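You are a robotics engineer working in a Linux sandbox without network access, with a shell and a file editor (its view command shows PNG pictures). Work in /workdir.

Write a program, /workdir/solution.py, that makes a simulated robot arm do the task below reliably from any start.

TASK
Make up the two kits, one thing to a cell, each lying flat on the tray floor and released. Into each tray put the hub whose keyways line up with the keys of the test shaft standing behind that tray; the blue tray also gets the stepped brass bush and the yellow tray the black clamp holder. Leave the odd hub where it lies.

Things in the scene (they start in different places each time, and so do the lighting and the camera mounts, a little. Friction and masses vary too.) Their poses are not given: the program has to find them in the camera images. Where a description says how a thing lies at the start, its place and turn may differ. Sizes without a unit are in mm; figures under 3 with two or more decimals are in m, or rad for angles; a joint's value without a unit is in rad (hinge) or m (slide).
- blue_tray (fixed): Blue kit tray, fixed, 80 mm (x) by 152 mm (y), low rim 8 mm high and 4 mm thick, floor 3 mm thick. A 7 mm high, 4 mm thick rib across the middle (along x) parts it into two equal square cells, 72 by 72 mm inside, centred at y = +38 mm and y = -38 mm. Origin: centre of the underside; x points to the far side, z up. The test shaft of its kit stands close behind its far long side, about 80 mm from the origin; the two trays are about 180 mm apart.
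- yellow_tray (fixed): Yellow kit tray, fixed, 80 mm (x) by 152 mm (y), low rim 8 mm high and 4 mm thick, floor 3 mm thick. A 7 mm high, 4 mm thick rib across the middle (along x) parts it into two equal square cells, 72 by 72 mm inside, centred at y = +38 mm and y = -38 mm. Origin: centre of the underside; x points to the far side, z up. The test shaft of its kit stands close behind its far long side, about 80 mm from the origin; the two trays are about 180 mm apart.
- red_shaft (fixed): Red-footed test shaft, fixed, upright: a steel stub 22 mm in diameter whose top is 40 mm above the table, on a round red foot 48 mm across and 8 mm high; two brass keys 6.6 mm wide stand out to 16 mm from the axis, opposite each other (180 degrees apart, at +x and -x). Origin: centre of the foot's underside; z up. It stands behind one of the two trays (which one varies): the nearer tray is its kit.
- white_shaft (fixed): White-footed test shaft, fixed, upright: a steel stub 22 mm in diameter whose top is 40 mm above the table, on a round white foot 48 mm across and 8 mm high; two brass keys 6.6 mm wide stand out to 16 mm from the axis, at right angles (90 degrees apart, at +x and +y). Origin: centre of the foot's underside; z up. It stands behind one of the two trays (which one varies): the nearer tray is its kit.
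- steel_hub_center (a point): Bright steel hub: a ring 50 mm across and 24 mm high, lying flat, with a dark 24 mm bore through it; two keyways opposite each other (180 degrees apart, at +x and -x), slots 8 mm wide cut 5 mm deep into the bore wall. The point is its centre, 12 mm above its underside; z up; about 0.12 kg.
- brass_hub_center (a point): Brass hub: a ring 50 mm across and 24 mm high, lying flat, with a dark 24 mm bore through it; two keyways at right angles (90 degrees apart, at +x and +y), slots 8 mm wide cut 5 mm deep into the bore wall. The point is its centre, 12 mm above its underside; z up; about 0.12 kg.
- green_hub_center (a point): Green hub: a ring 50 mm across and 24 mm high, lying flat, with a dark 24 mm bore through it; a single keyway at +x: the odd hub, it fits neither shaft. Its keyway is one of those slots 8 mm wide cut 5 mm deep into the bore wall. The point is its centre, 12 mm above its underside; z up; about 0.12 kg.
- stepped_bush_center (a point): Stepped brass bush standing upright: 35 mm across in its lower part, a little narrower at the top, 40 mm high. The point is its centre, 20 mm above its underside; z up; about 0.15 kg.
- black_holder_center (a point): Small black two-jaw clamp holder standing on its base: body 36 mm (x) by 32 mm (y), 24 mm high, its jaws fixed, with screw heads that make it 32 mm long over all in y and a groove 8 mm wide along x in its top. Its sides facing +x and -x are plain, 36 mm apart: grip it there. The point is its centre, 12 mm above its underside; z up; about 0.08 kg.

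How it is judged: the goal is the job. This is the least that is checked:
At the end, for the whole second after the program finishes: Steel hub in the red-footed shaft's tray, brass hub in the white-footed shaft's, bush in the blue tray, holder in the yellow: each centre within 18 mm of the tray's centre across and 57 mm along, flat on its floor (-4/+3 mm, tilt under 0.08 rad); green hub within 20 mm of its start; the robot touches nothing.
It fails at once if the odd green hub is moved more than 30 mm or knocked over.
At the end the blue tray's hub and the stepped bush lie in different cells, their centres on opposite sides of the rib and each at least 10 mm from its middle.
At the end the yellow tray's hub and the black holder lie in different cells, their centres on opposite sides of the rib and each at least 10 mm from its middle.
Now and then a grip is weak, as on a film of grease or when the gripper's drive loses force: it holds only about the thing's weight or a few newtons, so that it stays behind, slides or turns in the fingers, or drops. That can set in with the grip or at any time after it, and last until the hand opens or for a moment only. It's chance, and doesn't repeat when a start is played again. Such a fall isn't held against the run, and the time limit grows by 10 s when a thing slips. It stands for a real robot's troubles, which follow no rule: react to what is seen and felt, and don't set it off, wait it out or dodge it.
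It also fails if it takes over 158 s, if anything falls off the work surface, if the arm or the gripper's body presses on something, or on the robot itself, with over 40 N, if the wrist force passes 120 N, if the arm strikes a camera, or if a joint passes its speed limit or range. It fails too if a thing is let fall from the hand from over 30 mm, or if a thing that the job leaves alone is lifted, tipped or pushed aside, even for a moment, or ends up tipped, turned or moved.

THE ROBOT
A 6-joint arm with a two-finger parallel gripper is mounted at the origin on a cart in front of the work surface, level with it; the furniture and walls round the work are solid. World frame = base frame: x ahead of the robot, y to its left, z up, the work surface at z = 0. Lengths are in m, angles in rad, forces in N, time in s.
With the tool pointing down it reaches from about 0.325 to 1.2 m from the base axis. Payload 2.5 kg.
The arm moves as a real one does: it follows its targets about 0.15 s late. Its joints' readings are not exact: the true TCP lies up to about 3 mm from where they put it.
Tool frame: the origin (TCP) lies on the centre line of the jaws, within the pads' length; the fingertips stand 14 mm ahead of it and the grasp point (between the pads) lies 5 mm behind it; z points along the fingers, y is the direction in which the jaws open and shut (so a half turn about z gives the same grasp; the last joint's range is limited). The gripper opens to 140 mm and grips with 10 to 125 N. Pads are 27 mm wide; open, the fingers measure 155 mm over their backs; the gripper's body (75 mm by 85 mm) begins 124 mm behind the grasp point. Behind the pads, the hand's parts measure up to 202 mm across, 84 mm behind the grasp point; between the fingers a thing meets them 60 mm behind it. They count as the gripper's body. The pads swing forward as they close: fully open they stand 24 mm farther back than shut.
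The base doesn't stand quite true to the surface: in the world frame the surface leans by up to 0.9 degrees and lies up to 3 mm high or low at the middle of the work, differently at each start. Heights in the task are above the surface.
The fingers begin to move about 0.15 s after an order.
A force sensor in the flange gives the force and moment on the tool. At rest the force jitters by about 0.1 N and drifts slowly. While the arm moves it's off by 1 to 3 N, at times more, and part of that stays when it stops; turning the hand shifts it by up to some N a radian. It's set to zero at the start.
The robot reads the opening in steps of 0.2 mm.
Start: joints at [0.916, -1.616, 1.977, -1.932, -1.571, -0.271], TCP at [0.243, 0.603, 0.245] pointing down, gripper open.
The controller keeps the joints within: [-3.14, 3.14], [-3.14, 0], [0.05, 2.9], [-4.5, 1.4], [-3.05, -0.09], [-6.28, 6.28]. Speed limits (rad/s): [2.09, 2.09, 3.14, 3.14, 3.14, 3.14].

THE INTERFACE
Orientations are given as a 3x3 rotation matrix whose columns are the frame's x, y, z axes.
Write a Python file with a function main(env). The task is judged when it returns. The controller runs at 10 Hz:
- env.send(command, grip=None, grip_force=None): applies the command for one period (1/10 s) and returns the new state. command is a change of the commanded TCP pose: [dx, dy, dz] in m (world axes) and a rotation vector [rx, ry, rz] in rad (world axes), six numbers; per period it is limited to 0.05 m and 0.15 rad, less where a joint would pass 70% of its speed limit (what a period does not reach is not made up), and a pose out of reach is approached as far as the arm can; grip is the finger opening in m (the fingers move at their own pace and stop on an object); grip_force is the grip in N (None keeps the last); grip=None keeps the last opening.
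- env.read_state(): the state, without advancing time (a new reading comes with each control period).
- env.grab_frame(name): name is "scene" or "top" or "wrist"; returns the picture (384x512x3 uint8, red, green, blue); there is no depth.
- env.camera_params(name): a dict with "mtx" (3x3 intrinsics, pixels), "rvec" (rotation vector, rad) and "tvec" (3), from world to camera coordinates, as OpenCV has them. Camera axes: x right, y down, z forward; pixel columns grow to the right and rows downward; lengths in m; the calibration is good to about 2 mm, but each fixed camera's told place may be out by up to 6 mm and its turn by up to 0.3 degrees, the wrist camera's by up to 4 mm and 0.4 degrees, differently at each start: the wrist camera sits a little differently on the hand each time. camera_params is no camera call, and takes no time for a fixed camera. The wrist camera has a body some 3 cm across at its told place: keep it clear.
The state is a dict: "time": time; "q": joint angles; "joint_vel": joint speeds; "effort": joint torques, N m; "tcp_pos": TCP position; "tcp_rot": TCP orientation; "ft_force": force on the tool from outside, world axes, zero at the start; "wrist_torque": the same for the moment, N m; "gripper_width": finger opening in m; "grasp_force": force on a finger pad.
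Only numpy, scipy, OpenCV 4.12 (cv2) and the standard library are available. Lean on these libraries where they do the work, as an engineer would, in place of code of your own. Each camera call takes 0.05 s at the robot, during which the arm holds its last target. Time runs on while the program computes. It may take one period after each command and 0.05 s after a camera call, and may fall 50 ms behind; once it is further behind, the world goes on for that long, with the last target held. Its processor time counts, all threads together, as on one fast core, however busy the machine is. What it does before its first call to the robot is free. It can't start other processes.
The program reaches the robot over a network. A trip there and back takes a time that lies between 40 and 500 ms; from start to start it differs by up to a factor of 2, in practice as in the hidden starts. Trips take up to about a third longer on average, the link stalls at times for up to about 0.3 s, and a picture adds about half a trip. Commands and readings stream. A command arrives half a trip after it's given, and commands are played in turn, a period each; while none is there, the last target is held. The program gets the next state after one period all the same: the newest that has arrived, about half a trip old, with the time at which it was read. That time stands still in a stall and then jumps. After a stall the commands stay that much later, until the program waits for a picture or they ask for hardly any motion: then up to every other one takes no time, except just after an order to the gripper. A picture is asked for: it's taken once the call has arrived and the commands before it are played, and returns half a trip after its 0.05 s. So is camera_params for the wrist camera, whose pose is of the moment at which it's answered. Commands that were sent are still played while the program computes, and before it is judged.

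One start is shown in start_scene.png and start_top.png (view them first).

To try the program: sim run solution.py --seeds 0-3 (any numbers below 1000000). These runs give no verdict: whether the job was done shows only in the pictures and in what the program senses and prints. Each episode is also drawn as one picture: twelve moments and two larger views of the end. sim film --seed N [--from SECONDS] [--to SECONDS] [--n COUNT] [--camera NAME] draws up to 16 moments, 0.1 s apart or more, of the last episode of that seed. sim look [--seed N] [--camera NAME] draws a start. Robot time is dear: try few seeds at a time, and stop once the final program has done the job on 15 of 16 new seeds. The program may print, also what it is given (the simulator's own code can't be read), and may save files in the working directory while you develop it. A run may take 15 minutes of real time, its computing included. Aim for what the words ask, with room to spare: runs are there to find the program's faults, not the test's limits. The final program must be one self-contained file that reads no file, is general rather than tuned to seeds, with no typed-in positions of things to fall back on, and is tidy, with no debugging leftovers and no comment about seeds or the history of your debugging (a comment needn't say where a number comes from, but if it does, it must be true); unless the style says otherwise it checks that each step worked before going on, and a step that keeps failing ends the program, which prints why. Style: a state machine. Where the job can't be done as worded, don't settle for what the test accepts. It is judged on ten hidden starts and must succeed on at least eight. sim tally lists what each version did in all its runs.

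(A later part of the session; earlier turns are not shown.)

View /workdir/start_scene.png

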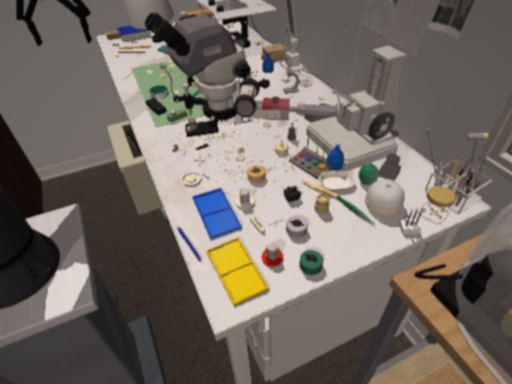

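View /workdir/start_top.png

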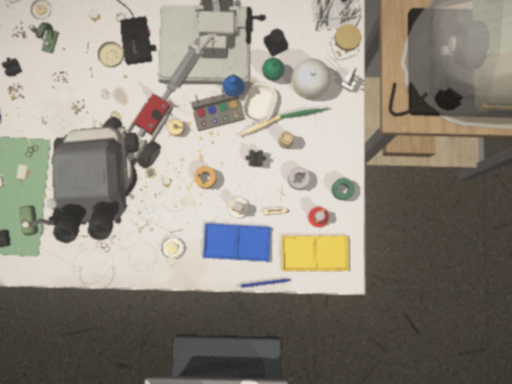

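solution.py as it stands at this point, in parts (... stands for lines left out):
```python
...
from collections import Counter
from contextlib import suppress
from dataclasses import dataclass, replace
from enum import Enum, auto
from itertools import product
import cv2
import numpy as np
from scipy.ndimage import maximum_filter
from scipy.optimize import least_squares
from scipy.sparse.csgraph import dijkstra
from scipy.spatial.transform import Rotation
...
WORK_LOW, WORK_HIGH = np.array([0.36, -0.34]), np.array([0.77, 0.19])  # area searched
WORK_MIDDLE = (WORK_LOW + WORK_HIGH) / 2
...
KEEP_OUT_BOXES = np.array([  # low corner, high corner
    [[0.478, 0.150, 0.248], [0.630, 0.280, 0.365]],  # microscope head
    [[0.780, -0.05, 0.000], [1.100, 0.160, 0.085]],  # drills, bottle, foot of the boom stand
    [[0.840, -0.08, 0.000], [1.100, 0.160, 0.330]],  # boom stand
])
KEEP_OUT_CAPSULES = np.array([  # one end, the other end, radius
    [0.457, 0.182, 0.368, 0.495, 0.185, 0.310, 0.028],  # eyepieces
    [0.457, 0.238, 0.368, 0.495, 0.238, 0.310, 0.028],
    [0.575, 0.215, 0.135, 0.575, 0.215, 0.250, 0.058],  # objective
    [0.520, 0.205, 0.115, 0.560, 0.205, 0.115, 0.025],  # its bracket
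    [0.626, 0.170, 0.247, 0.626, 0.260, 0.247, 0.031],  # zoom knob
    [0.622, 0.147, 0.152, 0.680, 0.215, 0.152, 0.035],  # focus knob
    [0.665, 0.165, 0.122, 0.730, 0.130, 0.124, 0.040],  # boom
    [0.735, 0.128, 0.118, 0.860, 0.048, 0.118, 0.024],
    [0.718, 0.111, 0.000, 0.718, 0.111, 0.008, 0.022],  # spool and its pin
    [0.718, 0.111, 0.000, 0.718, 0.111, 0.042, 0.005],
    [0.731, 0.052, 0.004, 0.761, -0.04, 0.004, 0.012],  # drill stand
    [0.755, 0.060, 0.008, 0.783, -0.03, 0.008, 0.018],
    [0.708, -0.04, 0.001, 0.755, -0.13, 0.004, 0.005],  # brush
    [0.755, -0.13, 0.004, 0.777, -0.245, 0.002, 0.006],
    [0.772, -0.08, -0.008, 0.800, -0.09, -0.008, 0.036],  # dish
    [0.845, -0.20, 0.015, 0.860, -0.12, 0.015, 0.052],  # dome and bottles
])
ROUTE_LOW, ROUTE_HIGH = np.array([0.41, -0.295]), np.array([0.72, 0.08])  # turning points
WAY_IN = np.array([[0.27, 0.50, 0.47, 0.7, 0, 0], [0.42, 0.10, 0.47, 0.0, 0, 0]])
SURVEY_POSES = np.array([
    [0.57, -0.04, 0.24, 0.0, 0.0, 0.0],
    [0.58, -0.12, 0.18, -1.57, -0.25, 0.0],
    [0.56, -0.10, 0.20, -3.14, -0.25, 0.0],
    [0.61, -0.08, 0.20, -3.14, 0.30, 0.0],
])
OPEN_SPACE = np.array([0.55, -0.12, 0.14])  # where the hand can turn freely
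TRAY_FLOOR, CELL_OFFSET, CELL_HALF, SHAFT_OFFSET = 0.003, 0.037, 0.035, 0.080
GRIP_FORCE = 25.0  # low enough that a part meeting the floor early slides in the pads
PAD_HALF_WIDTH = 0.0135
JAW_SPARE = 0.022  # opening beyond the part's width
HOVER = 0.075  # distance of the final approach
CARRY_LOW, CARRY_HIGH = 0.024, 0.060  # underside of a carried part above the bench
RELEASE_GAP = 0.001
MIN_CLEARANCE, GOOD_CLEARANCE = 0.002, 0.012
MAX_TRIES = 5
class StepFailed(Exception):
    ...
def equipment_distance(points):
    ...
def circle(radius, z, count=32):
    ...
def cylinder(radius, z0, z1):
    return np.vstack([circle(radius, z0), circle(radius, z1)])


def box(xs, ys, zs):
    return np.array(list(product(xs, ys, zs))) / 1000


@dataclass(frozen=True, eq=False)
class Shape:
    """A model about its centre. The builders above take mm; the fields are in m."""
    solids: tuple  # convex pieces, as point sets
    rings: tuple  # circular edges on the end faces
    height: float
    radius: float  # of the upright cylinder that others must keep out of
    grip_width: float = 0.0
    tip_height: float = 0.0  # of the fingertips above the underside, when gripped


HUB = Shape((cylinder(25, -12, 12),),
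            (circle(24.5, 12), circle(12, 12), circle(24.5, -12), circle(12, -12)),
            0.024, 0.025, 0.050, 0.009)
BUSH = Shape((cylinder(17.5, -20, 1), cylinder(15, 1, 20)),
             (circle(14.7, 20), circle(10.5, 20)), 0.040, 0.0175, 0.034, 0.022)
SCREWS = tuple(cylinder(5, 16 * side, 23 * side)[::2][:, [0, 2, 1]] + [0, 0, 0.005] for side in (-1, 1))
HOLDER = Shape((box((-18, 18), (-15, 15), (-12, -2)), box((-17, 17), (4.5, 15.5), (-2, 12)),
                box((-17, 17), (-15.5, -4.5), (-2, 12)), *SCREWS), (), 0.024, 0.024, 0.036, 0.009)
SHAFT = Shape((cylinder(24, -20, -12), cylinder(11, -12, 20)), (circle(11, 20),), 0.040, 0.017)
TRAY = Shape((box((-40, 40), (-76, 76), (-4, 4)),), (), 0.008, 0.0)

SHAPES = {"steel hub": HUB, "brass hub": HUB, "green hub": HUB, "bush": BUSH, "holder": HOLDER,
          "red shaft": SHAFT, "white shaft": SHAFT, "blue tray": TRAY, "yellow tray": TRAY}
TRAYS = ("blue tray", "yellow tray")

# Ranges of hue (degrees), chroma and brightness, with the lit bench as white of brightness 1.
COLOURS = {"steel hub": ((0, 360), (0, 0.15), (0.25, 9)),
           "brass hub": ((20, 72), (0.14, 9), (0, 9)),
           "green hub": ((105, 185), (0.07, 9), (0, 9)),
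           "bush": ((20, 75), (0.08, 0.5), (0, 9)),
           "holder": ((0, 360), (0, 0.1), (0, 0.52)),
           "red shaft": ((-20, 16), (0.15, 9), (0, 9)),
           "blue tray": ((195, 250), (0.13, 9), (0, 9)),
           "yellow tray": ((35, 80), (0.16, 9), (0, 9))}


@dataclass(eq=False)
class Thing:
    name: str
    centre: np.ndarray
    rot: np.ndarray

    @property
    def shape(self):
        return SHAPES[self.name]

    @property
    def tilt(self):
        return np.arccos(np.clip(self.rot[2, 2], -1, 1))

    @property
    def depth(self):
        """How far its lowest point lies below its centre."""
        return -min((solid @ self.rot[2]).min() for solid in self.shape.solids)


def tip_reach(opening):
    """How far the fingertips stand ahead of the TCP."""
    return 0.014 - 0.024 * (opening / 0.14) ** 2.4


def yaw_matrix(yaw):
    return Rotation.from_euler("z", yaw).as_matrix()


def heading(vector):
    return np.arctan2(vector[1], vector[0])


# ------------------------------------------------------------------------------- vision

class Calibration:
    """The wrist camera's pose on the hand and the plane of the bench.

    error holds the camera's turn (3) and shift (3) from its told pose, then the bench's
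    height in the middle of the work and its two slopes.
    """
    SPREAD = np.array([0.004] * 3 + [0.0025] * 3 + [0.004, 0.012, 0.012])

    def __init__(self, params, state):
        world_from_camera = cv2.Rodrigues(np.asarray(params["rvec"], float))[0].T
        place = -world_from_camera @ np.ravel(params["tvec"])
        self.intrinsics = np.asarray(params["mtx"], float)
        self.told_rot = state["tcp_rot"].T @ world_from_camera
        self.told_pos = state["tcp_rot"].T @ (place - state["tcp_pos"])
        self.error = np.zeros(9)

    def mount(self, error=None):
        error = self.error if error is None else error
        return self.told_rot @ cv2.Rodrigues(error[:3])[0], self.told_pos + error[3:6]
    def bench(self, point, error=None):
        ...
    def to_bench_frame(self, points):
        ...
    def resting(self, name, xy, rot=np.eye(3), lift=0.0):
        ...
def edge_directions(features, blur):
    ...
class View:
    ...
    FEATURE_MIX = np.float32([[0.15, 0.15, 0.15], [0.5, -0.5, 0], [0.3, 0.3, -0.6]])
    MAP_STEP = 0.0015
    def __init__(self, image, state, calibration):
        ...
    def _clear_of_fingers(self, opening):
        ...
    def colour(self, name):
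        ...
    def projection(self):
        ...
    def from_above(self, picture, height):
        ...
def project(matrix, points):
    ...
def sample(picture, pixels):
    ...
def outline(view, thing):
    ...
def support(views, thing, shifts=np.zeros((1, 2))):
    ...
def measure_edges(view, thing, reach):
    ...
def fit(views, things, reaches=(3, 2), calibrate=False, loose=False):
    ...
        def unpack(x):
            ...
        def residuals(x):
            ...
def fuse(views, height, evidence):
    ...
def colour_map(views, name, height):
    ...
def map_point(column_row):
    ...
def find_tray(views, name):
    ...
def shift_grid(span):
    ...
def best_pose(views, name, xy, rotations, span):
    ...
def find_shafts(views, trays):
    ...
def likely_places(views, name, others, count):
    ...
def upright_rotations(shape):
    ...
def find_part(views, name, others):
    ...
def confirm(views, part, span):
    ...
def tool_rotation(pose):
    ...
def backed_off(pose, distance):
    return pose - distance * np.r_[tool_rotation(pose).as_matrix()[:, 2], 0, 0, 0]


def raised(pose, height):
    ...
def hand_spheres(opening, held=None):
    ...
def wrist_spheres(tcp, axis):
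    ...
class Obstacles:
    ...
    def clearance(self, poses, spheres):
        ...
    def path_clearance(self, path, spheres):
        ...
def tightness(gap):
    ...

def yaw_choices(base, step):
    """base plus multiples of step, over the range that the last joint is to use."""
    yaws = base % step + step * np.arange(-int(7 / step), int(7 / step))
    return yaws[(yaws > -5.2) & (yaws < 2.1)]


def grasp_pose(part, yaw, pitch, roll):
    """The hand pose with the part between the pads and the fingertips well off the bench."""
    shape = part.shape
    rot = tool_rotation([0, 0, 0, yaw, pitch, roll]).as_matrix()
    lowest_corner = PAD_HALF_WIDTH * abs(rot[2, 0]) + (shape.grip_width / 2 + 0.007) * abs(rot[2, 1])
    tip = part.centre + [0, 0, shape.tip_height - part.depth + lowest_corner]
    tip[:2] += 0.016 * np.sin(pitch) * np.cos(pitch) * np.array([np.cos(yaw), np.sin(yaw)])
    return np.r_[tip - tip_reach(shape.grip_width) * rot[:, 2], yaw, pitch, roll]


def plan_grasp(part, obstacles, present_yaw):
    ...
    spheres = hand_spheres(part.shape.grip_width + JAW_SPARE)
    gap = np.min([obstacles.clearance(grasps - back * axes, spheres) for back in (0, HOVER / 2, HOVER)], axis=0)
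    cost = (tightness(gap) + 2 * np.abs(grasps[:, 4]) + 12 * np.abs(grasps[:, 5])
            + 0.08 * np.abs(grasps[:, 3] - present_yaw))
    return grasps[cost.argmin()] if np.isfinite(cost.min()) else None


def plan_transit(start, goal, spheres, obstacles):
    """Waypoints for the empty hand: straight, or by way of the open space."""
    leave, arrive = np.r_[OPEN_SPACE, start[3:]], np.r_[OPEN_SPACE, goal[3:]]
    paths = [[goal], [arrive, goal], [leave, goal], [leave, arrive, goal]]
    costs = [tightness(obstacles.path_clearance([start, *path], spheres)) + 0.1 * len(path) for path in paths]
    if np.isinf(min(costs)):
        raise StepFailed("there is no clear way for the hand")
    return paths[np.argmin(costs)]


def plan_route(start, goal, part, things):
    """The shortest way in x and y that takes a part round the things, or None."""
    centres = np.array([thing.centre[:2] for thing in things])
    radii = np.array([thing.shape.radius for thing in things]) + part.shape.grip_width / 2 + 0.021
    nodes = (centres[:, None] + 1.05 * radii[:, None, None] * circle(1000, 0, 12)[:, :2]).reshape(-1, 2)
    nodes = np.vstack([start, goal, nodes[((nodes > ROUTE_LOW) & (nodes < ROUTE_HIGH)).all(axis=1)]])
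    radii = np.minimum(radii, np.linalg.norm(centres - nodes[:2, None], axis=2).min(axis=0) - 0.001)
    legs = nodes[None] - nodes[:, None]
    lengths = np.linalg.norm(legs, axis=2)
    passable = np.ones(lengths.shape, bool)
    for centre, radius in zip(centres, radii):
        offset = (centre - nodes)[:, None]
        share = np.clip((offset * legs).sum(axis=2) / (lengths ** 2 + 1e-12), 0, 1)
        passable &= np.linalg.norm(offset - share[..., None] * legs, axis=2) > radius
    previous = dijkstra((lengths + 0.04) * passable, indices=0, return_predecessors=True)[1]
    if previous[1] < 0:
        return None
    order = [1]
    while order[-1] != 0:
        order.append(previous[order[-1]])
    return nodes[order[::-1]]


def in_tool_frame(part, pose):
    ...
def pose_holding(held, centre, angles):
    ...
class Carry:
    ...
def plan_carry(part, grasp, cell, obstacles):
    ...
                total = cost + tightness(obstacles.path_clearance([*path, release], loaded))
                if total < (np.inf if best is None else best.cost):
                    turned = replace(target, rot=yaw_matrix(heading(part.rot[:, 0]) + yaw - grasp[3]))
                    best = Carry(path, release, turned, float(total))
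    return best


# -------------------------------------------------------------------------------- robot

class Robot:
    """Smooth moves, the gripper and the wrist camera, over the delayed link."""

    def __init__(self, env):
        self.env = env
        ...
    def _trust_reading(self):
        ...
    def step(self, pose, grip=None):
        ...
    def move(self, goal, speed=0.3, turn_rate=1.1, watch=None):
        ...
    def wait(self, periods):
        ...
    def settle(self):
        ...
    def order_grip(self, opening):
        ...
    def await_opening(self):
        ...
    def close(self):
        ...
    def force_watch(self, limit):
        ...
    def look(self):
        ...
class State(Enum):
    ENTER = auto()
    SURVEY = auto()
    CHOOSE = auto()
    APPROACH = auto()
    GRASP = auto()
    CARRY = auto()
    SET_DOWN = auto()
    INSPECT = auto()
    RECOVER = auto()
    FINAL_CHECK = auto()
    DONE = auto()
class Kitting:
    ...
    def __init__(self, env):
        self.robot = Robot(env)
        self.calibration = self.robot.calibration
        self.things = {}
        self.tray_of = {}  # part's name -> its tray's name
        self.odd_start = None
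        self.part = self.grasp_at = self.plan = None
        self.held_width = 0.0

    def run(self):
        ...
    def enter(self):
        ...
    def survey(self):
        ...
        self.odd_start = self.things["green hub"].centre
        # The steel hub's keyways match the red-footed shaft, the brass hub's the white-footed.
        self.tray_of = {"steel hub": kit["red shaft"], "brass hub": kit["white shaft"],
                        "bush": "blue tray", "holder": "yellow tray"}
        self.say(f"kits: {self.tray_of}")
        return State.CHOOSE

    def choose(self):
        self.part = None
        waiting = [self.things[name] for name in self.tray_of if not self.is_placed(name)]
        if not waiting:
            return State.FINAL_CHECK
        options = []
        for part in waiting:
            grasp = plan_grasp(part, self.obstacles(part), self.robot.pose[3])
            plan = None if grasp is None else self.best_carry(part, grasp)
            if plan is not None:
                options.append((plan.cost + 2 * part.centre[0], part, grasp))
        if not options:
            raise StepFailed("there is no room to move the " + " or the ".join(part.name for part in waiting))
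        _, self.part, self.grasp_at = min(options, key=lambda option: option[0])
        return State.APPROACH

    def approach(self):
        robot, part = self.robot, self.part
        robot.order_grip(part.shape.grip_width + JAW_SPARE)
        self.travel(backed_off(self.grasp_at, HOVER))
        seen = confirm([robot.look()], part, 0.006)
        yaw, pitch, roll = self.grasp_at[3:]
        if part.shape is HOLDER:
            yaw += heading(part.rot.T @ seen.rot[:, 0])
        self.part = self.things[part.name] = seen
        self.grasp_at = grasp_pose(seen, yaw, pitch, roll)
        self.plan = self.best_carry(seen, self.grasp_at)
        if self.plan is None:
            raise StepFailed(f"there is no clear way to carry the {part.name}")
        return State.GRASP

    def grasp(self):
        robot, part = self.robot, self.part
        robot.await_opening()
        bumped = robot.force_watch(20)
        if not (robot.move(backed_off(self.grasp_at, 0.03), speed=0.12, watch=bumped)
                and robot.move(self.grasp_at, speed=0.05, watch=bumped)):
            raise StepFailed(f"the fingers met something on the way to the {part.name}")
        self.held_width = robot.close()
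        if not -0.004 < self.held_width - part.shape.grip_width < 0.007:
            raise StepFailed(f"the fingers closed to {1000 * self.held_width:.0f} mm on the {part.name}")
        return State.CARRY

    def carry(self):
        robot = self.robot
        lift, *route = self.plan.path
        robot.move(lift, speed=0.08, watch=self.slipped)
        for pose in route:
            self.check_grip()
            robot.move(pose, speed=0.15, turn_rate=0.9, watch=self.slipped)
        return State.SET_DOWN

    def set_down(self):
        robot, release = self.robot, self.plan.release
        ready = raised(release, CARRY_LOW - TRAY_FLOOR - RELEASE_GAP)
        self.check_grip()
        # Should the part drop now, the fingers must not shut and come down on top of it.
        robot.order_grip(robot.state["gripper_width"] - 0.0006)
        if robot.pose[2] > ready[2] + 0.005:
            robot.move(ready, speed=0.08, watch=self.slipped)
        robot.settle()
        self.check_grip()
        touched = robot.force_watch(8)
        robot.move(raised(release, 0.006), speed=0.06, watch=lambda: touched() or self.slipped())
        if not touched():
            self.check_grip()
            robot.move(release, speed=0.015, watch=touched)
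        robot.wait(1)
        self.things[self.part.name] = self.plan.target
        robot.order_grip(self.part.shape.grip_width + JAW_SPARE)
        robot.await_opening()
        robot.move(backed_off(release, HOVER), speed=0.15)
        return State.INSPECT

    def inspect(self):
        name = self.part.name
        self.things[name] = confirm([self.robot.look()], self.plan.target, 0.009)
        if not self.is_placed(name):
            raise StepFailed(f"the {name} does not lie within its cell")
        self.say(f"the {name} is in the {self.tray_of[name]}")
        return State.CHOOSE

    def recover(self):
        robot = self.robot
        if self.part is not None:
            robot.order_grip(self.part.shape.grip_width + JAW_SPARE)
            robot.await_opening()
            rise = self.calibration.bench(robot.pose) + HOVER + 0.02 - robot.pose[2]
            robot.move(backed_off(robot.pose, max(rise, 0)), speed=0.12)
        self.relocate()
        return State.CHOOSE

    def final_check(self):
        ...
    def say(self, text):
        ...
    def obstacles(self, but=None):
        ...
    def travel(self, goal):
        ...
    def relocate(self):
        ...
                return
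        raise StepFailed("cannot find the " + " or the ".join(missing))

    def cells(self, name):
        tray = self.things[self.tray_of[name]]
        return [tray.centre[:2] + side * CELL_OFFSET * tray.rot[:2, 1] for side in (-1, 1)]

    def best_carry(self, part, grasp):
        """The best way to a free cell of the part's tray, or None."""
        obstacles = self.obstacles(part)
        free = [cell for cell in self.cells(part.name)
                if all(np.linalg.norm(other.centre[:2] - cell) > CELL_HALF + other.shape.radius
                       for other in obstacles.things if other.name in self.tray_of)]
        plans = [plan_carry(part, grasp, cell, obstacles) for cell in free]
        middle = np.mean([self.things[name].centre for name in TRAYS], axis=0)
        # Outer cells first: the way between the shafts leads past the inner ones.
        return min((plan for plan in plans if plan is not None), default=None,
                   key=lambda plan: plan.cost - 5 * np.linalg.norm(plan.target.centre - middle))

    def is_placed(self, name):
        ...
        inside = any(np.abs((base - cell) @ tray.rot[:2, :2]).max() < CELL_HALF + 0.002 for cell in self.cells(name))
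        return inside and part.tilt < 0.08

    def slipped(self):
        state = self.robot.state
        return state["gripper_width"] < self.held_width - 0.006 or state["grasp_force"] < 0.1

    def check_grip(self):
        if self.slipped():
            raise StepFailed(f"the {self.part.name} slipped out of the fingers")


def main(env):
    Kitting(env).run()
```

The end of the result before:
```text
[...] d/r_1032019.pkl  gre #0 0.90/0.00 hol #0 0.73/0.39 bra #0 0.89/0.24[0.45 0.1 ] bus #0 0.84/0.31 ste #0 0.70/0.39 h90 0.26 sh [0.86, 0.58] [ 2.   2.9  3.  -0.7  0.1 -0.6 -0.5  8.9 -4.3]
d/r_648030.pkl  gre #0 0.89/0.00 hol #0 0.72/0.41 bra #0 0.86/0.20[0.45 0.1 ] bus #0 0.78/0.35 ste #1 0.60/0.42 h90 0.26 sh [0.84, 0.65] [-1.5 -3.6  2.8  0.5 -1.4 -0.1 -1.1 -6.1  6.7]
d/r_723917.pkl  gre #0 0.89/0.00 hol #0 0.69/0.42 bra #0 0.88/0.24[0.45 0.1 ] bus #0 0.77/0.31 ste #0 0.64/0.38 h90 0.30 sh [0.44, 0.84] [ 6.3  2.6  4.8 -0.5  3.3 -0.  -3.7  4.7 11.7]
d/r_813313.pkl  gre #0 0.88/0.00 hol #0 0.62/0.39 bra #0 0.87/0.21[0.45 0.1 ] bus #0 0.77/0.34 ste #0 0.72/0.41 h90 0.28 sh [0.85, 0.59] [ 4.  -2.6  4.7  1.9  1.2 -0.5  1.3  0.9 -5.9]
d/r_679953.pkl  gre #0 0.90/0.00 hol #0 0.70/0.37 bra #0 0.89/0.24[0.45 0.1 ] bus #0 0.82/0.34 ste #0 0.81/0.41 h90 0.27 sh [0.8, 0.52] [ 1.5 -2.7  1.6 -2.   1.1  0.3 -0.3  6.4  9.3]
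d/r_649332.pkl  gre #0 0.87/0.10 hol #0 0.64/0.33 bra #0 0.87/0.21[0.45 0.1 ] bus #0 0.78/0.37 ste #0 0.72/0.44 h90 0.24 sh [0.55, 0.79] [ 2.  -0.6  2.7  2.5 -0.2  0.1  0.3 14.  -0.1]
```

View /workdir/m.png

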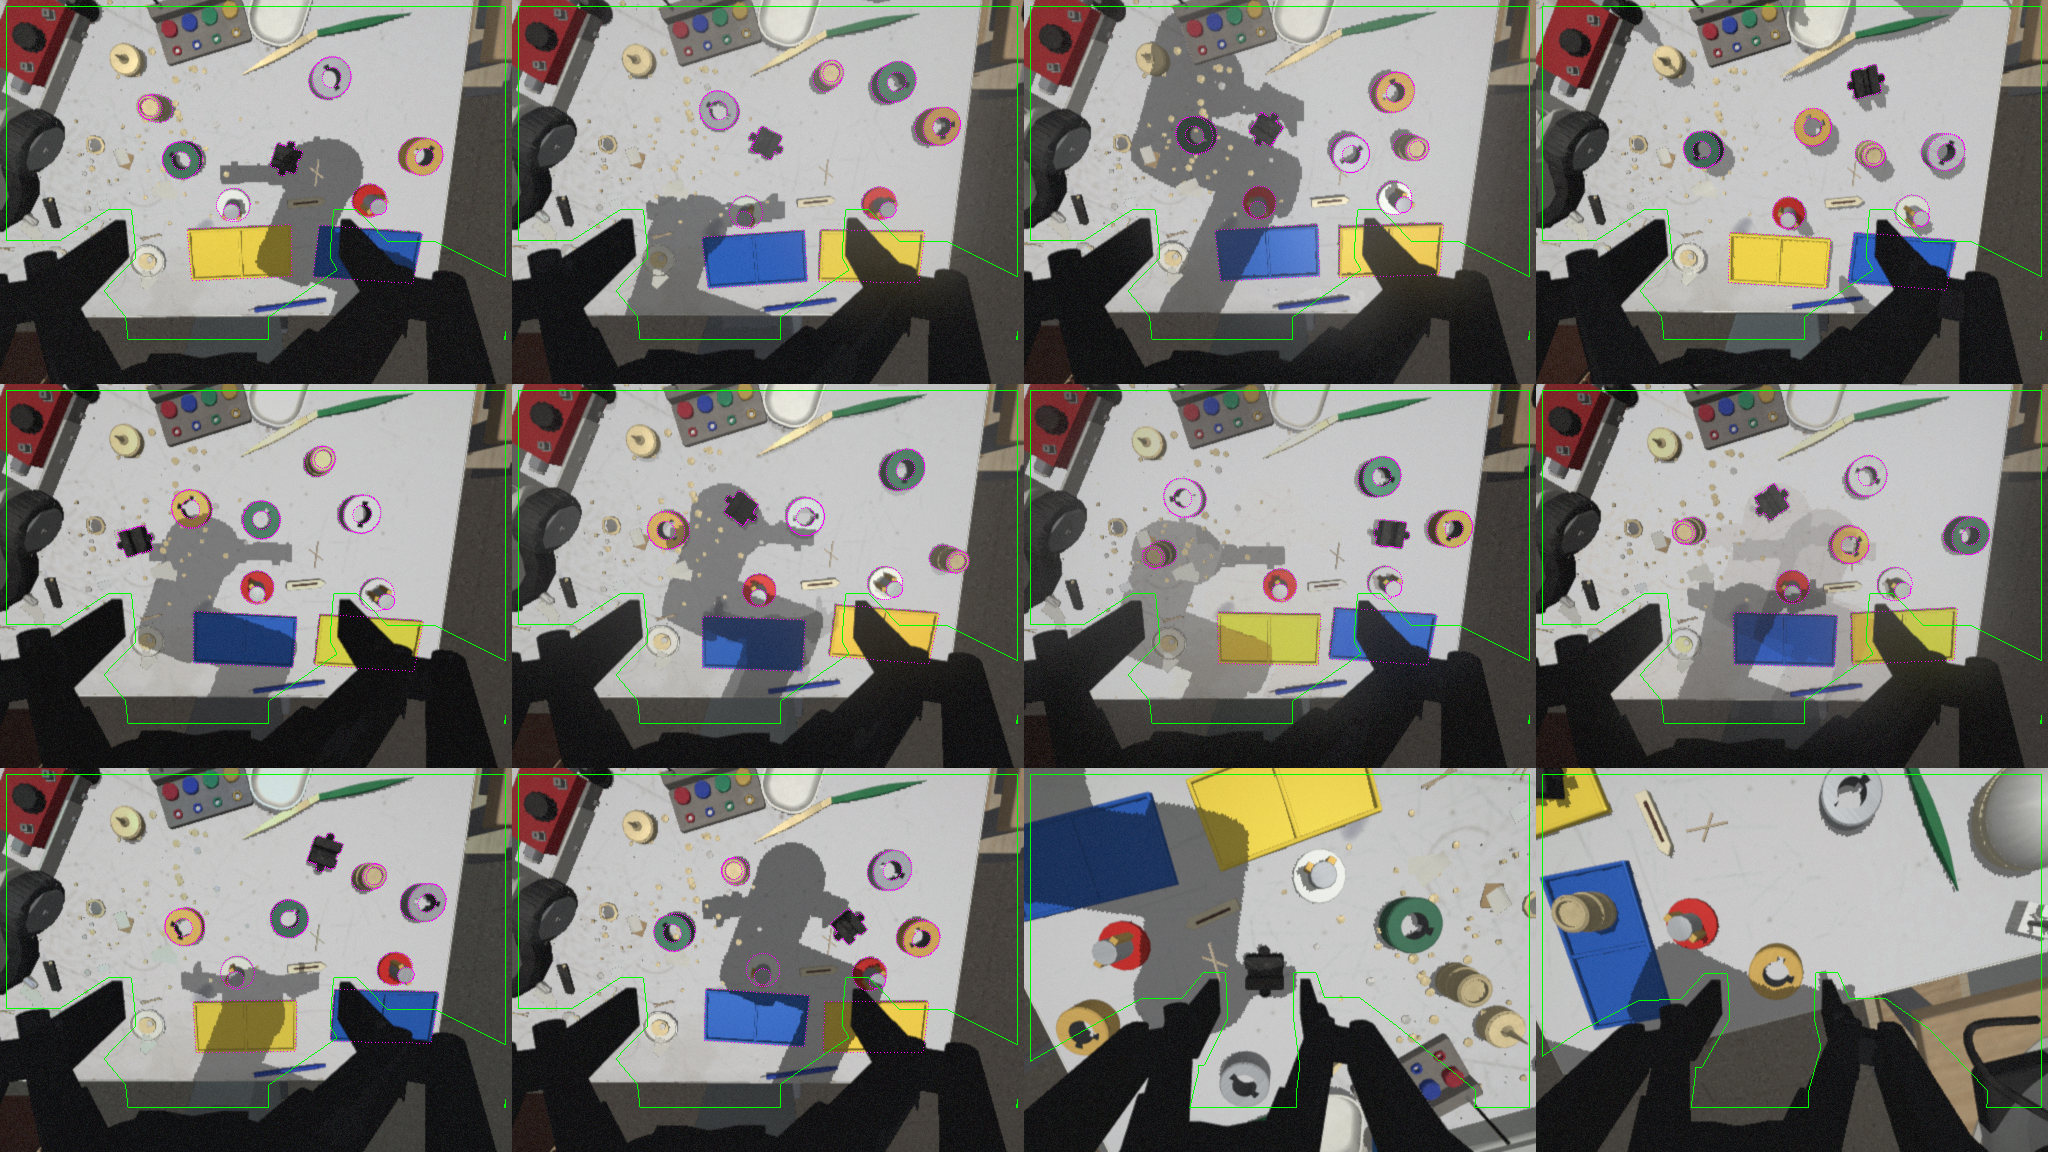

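```bash
cd /workdir; python3 - <<'E'
t=open('solution.py').read()
t=t.replace("0.034, 0.022)","0.034, 0.025)")
t=t.replace("""# dish
""","""# dishes
    [0.445, 0.110, -0.02, 0.446, 0.110, -0.02, 0.032],
""")
a=t.index("def grasp_pose");b=t.index("def plan_transit")
t=t[:a]+'''@dataclass
class Grasp:
    pose: np.ndarray
    width: float  # of the part between the pads

    @property
    def opening(self):
        return self.width + JAW_SPARE


def make_grasp(part, width, yaw, pitch, roll):
    """The grasp with the part between the pads and the fingertips well off the bench."""
    rot = tool_rotation([0, 0, 0, yaw, pitch, roll]).as_matrix()
    lowest_corner = PAD_HALF_WIDTH * abs(rot[2, 0]) + (width / 2 + 0.007) * abs(rot[2, 1])
    tip = part.centre + [0, 0, part.shape.tip_height - part.shape.height / 2 + lowest_corner]
    # A pitched pad reaches lowest at one corner: bring that corner towards the part's middle.
    tip[:2] += 0.016 * np.sin(pitch) * np.cos(pitch) * np.array([np.cos(yaw), np.sin(yaw)])
    return Grasp(np.r_[tip - tip_reach(width) * rot[:, 2], yaw, pitch, roll], width)


def plan_grasps(part, obstacles, present_yaw):
    """Yield grasps that fit, best first by clearance, upright hand and little turning.

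    The holder is taken by its plain sides; by its screw heads only if the hand has no
    room for that.
    """
    if part.shape is HOLDER:
        groove, pitches = heading(part.rot[:, 0]), np.radians(np.arange(-40, 41, 5))
        families = [(HOLDER.grip_width, yaw_choices(groove + np.pi / 2, np.pi), pitches, np.radians([-8, -4, 0, 4, 8])),
                    (HOLDER_OVER_SCREWS, yaw_choices(groove, np.pi), pitches, [0])]
    else:
        families = [(part.shape.grip_width, yaw_choices(0, np.pi / 12), np.radians(np.arange(-30, 31, 6)), [0])]
    for width, *angles in families:
        grasps = [make_grasp(part, width, *triple) for triple in product(*angles)]
        poses = np.array([grasp.pose for grasp in grasps])
        spheres = hand_spheres(grasps[0].opening)
        gap = np.min([obstacles.clearance(backed_off(poses, back), spheres) for back in (0, HOVER / 2, HOVER)], axis=0)
        cost = (tightness(gap - 0.001) + 2 * np.abs(poses[:, 4]) + 12 * np.abs(poses[:, 5])
                + 0.08 * np.abs(poses[:, 3] - present_yaw))
        yield from (grasps[k] for k in np.argsort(cost)[:4] if np.isfinite(cost[k]))


'''+t[b:]
t=t.replace('''    return pose - distance * np.r_[tool_rotation(pose).as_matrix()[:, 2], 0, 0, 0]''','''    return pose - distance * tool_rotation(pose).as_matrix()[..., 2] @ np.eye(3, 6)''')
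t=t.replace("SHAFT = Shape","HOLDER_OVER_SCREWS = 0.046\nSHAFT = Shape")
t=t.replace("def plan_route(start, goal, part, things)","def plan_route(start, goal, width, things)").replace("+ part.shape.grip_width / 2 + 0.021","+ max(width, 0.04) / 2 + 0.021")
a=t.index("@dataclass\nclass Carry");b=t.index("# -------------------------------------------------------------------------------- robot")
t=t[:a]+'''@dataclass
class Plan:
    grasp: Grasp
    path: list  # from the lift-off to above the cell
    release: np.ndarray
    target: Thing  # the part as it is to lie
    cost: float


def plan_carry(part, grasp, cell, obstacles):
    """Carry low and round the other things, so that a slip is only a short fall.

    Where they bar the way, carry above them, but still not over the odd hub.
    """
    calibration, start = obstacles.calibration, grasp.pose
    held = in_tool_frame(part, start)
    loaded, opened = hand_spheres(grasp.width, held), hand_spheres(grasp.opening)
    target = calibration.resting(part.name, cell, lift=TRAY_FLOOR)
    odd = [thing for thing in obstacles.things if thing.name == "green hub"]
    downward = -tool_rotation(start).as_matrix()[2, 2]
    best = None
    for height, avoided, penalty in ((CARRY_LOW, obstacles.things, 0), (CARRY_HIGH, odd, 2)):
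        lifted = backed_off(start, height / downward)
        route = plan_route((part.centre + lifted[:3] - start[:3])[:2], cell, grasp.width, avoided)
        if route is None:
            continue
        run = np.cumsum(np.linalg.norm(np.diff(route, axis=0), axis=1)) + 1e-6
        stops = np.c_[route, calibration.bench(route) + height + part.shape.height / 2][1:]
        for yaw in sorted(yaw_choices(start[3], np.pi / 8), key=lambda yaw: abs(yaw - start[3])):
            cost = penalty + run[-1] + 0.15 * abs(yaw - start[3])
            if best is not None and cost > best.cost:
                break
            # Rolled pads may or may not have squared the part up to them: halve the roll.
            angles = np.array([yaw, start[4], start[5] / 2])
            release = raised(pose_holding(held, target.centre, angles), RELEASE_GAP + 0.018 * abs(angles[2]))
            cost += tightness(obstacles.path_clearance([release, backed_off(release, HOVER)], opened))
            if np.isinf(cost):
                continue
            for delay in (1, 3):  # turn evenly, or late
                path = [lifted] + [pose_holding(held, stop, start[3:] + share ** delay * (angles - start[3:]))
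                                   for stop, share in zip(stops, run / run[-1])]
                total = cost + tightness(obstacles.path_clearance([*path, release], loaded))
                if total < (np.inf if best is None else best.cost):
                    turned = replace(target, rot=yaw_matrix(heading(part.rot[:, 0]) + yaw - start[3]))
                    best = Plan(grasp, path, release, turned, float(total))
    return best


'''+t[b:]
a=t.index("    def choose(self)");b=t.index("    def inspect")
t=t[:a]+'''    def choose(self):
        self.part = None
        waiting = [self.things[name] for name in self.tray_of if not self.is_placed(name)]
        if not waiting:
            return State.FINAL_CHECK
        options = []
        for part in waiting:
            plans = (self.best_plan(part, grasp) for grasp in plan_grasps(part, self.obstacles(part), self.robot.pose[3]))
            plan = next((plan for plan in plans if plan is not None), None)
            if plan is not None:
                options.append((plan.cost + 2 * part.centre[0], part, plan))  # near parts first
        if not options:
            raise StepFailed("there is no room to move the " + " or the ".join(part.name for part in waiting))
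        _, self.part, self.plan = min(options, key=lambda option: option[0])
        return State.APPROACH

    def approach(self):
        robot, part, grasp = self.robot, self.part, self.plan.grasp
        robot.order_grip(grasp.opening)
        self.travel(backed_off(grasp.pose, HOVER))
        seen = confirm([robot.look()], part, 0.006)
        yaw, pitch, roll = grasp.pose[3:]
        if part.shape is HOLDER:
            yaw += heading(part.rot.T @ seen.rot[:, 0])
        self.part = self.things[part.name] = seen
        plan = self.best_plan(seen, make_grasp(seen, grasp.width, yaw, pitch, roll))
        if plan is None:
            raise StepFailed(f"there is no clear way to carry the {part.name}")
        self.plan = plan
        return State.GRASP

    def grasp(self):
        robot, grasp = self.robot, self.plan.grasp
        robot.await_opening()
        bumped = robot.force_watch(20)
        if not (robot.move(backed_off(grasp.pose, 0.03), speed=0.12, watch=bumped)
                and robot.move(grasp.pose, speed=0.05, watch=bumped)):
            raise StepFailed(f"the fingers met something on the way to the {self.part.name}")
        self.held_width = robot.close()
        if not self.part.shape.grip_width - 0.007 < self.held_width < grasp.width + 0.006:
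            raise StepFailed(f"the fingers closed to {1000 * self.held_width:.0f} mm on the {self.part.name}")
        return State.CARRY

    def carry(self):
        lift, *route = self.plan.path
        self.move_holding(lift, 0.08)
        for pose in route:
            self.move_holding(pose, 0.15)
        return State.SET_DOWN

    def set_down(self):
        robot, release, shape = self.robot, self.plan.release, self.part.shape
        # A part that drops here lands under the fingertips, and the news comes late. So the
        # fingers are kept from shutting, and creep past the level at which its top would be.
        top = shape.height - shape.tip_height - RELEASE_GAP
        robot.order_grip(robot.state["gripper_width"] - 0.0006)
        self.move_holding(raised(release, top + 0.003), 0.08)
        robot.settle()
        touched = robot.force_watch(8)
        for height, speed in ((top - 0.002, 0.002), (0.006, 0.04), (0.0, 0.015)):
            if not robot.move(raised(release, height), speed, watch=lambda: touched() or self.slipped()):
                break
        robot.wait(1)
        self.things[self.part.name] = self.plan.target
        robot.order_grip(self.plan.grasp.opening)
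        robot.await_opening()
        robot.move(backed_off(release, HOVER), speed=0.15)
        return State.INSPECT

'''+t[b:]
t=t.replace("robot.order_grip(self.part.shape.grip_width + JAW_SPARE)","robot.order_grip(self.plan.grasp.opening)").replace("self.part = self.grasp_at = self.plan","self.part = self.plan").replace("def best_carry","def best_plan")
t=t.replace('''    def check_grip(self):
        if self.slipped():''','''    def move_holding(self, pose, speed):
        if not self.robot.move(pose, speed, turn_rate=0.9, watch=self.slipped):''')
open('solution.py','w').write(t)
E
cat > exp2.py <<'E'
def set_down(self):
    r=self.robot; rel=self.plan.release; top=.014
    r.move(raised(rel,.019),speed=.08); r.settle(); w=r.state['gripper_width']
    r.order_grip(w+.002); r.wait(5); r.order_grip(w-.0006); r.wait(8); k=len(_D['log'])
    r.move(raised(rel,.009),speed=.002,watch=r.force_watch(8)); z=r.state['tcp_pos'][2]-rel[2]-top; r.wait(1)
    self.things[self.part.name]=self.plan.target
    r.order_grip(w+.023); r.await_opening(); L=np.array(_D['log'][k:]); print('   RAM',self.part.name,'contact vs predicted mm',round(z*1000,1),np.abs(L[:,12:15]-L[0,12:15]).max(0))
    r.move(backed_off(rel,HOVER),speed=.15); return State.INSPECT
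Kitting.set_down=set_down
E
cat solution.py hook.py exp2.py > dev.py; sim run dev.py --seeds 26
```

```text
seed 26: ran (85.58 s, 1.61 s of it while the program computed)
  peaks (forces smoothed over 0.04 s; joint_speed as a share of its limit): {'wrist_N': 32.11, 'joint_speed': 0.45}
  printed:
    d/r_837667.pkl
    [ 14.2 s] kits: {'steel hub': 'yellow tray', 'brass hub': 'blue tray', 'bush': 'blue tray', 'holder': 'yellow tray'}
       cal [ 0.0046  0.0027  0.0013  0.0027  0.0007 -0.0013 -0.0036 -0.0008 -0.005 ]
       [('blue tray', (0.446, -0.22)), ('yellow tray', (0.454, -0.035)), ('white shaft', (0.522, -0.218)), ('red shaft', (0.534, -0.048)), ('green hub', (0.658, -0.006)), ('holder', (0.583, 0.134)), ('brass hub', (0.622, -0.092)), ('bush', (0.596, -0.201)), ('steel hub', (0.684, -0.185))]
       confirm holder [-1.  -0.8 -0. ] [0.67]
       grasp t=21.0 w=30.6 gf=0..25 dF=[1. 1. 4.] holder ang [-116.  -25.    0.] legs 1 cost 0.17
       carry t=23.2 w=30.6 gf=24..25 dF=[2. 2. 5.] 
       RAM holder contact vs predicted mm 2.7 [10.8191  3.8779 28.3961]
       confirm holder [-5.9  8.1 -0. ] [0.67]
    [ 30.7 s] the holder is in the yellow tray
       confirm bush [ 0.1  0.8 -0. ] [0.8]
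       grasp t=36.3 w=33.2 gf=0..25 dF=[ 1.  1. 11.] bush ang [-120.    0.    0.] legs 4 cost 0.19
       carry t=39.6 w=33.2 gf=24..25 dF=[2. 1. 7.] 
       RAM bush contact vs predicted mm 2.1 [ 5.583   5.6918 27.9846]
       confirm bush [-9.8  7.1  0. ] [0.83]
    [ 47.2 s] the bush is in the blue tray
       confirm brass hub [-0.6  0.3 -0. ] [0.9]
       grasp t=52.8 w=48.7 gf=0..25 dF=[1. 1. 7.] brass hub ang [-120.    0.    0.] legs 1 cost 0.20
       carry t=55.0 w=48.7 gf=25..25 dF=[3. 2. 9.] 
       RAM brass hub contact vs predicted mm 2.1 [ 3.5524  3.5347 21.0497]
       confirm brass hub [ 3.1 -8.  -0. ] [0.92]
    [ 62.6 s] the brass hub is in the blue tray
       confirm steel hub [-0.7  1.3  0. ] [0.8]
       grasp t=67.8 w=48.0 gf=0..25 dF=[1. 1. 5.] steel hub ang [-120.    0.    0.] legs 2 cost 0.26
       carry t=70.8 w=48.0 gf=25..25 dF=[2. 1. 7.] 
       RAM steel hub contact vs predicted mm 2.3 [ 9.1332  5.9003 32.0532]
       confirm steel hub [-6.2  3.6 -0. ] [0.91]
    [ 78.5 s] the steel hub is in the yellow tray
    [ 84.0 s] both kits are complete; the odd hub lies 0 mm from its start
seed 26 drawn, picture: /workdir/pics/film_14_26.png
1 run
```

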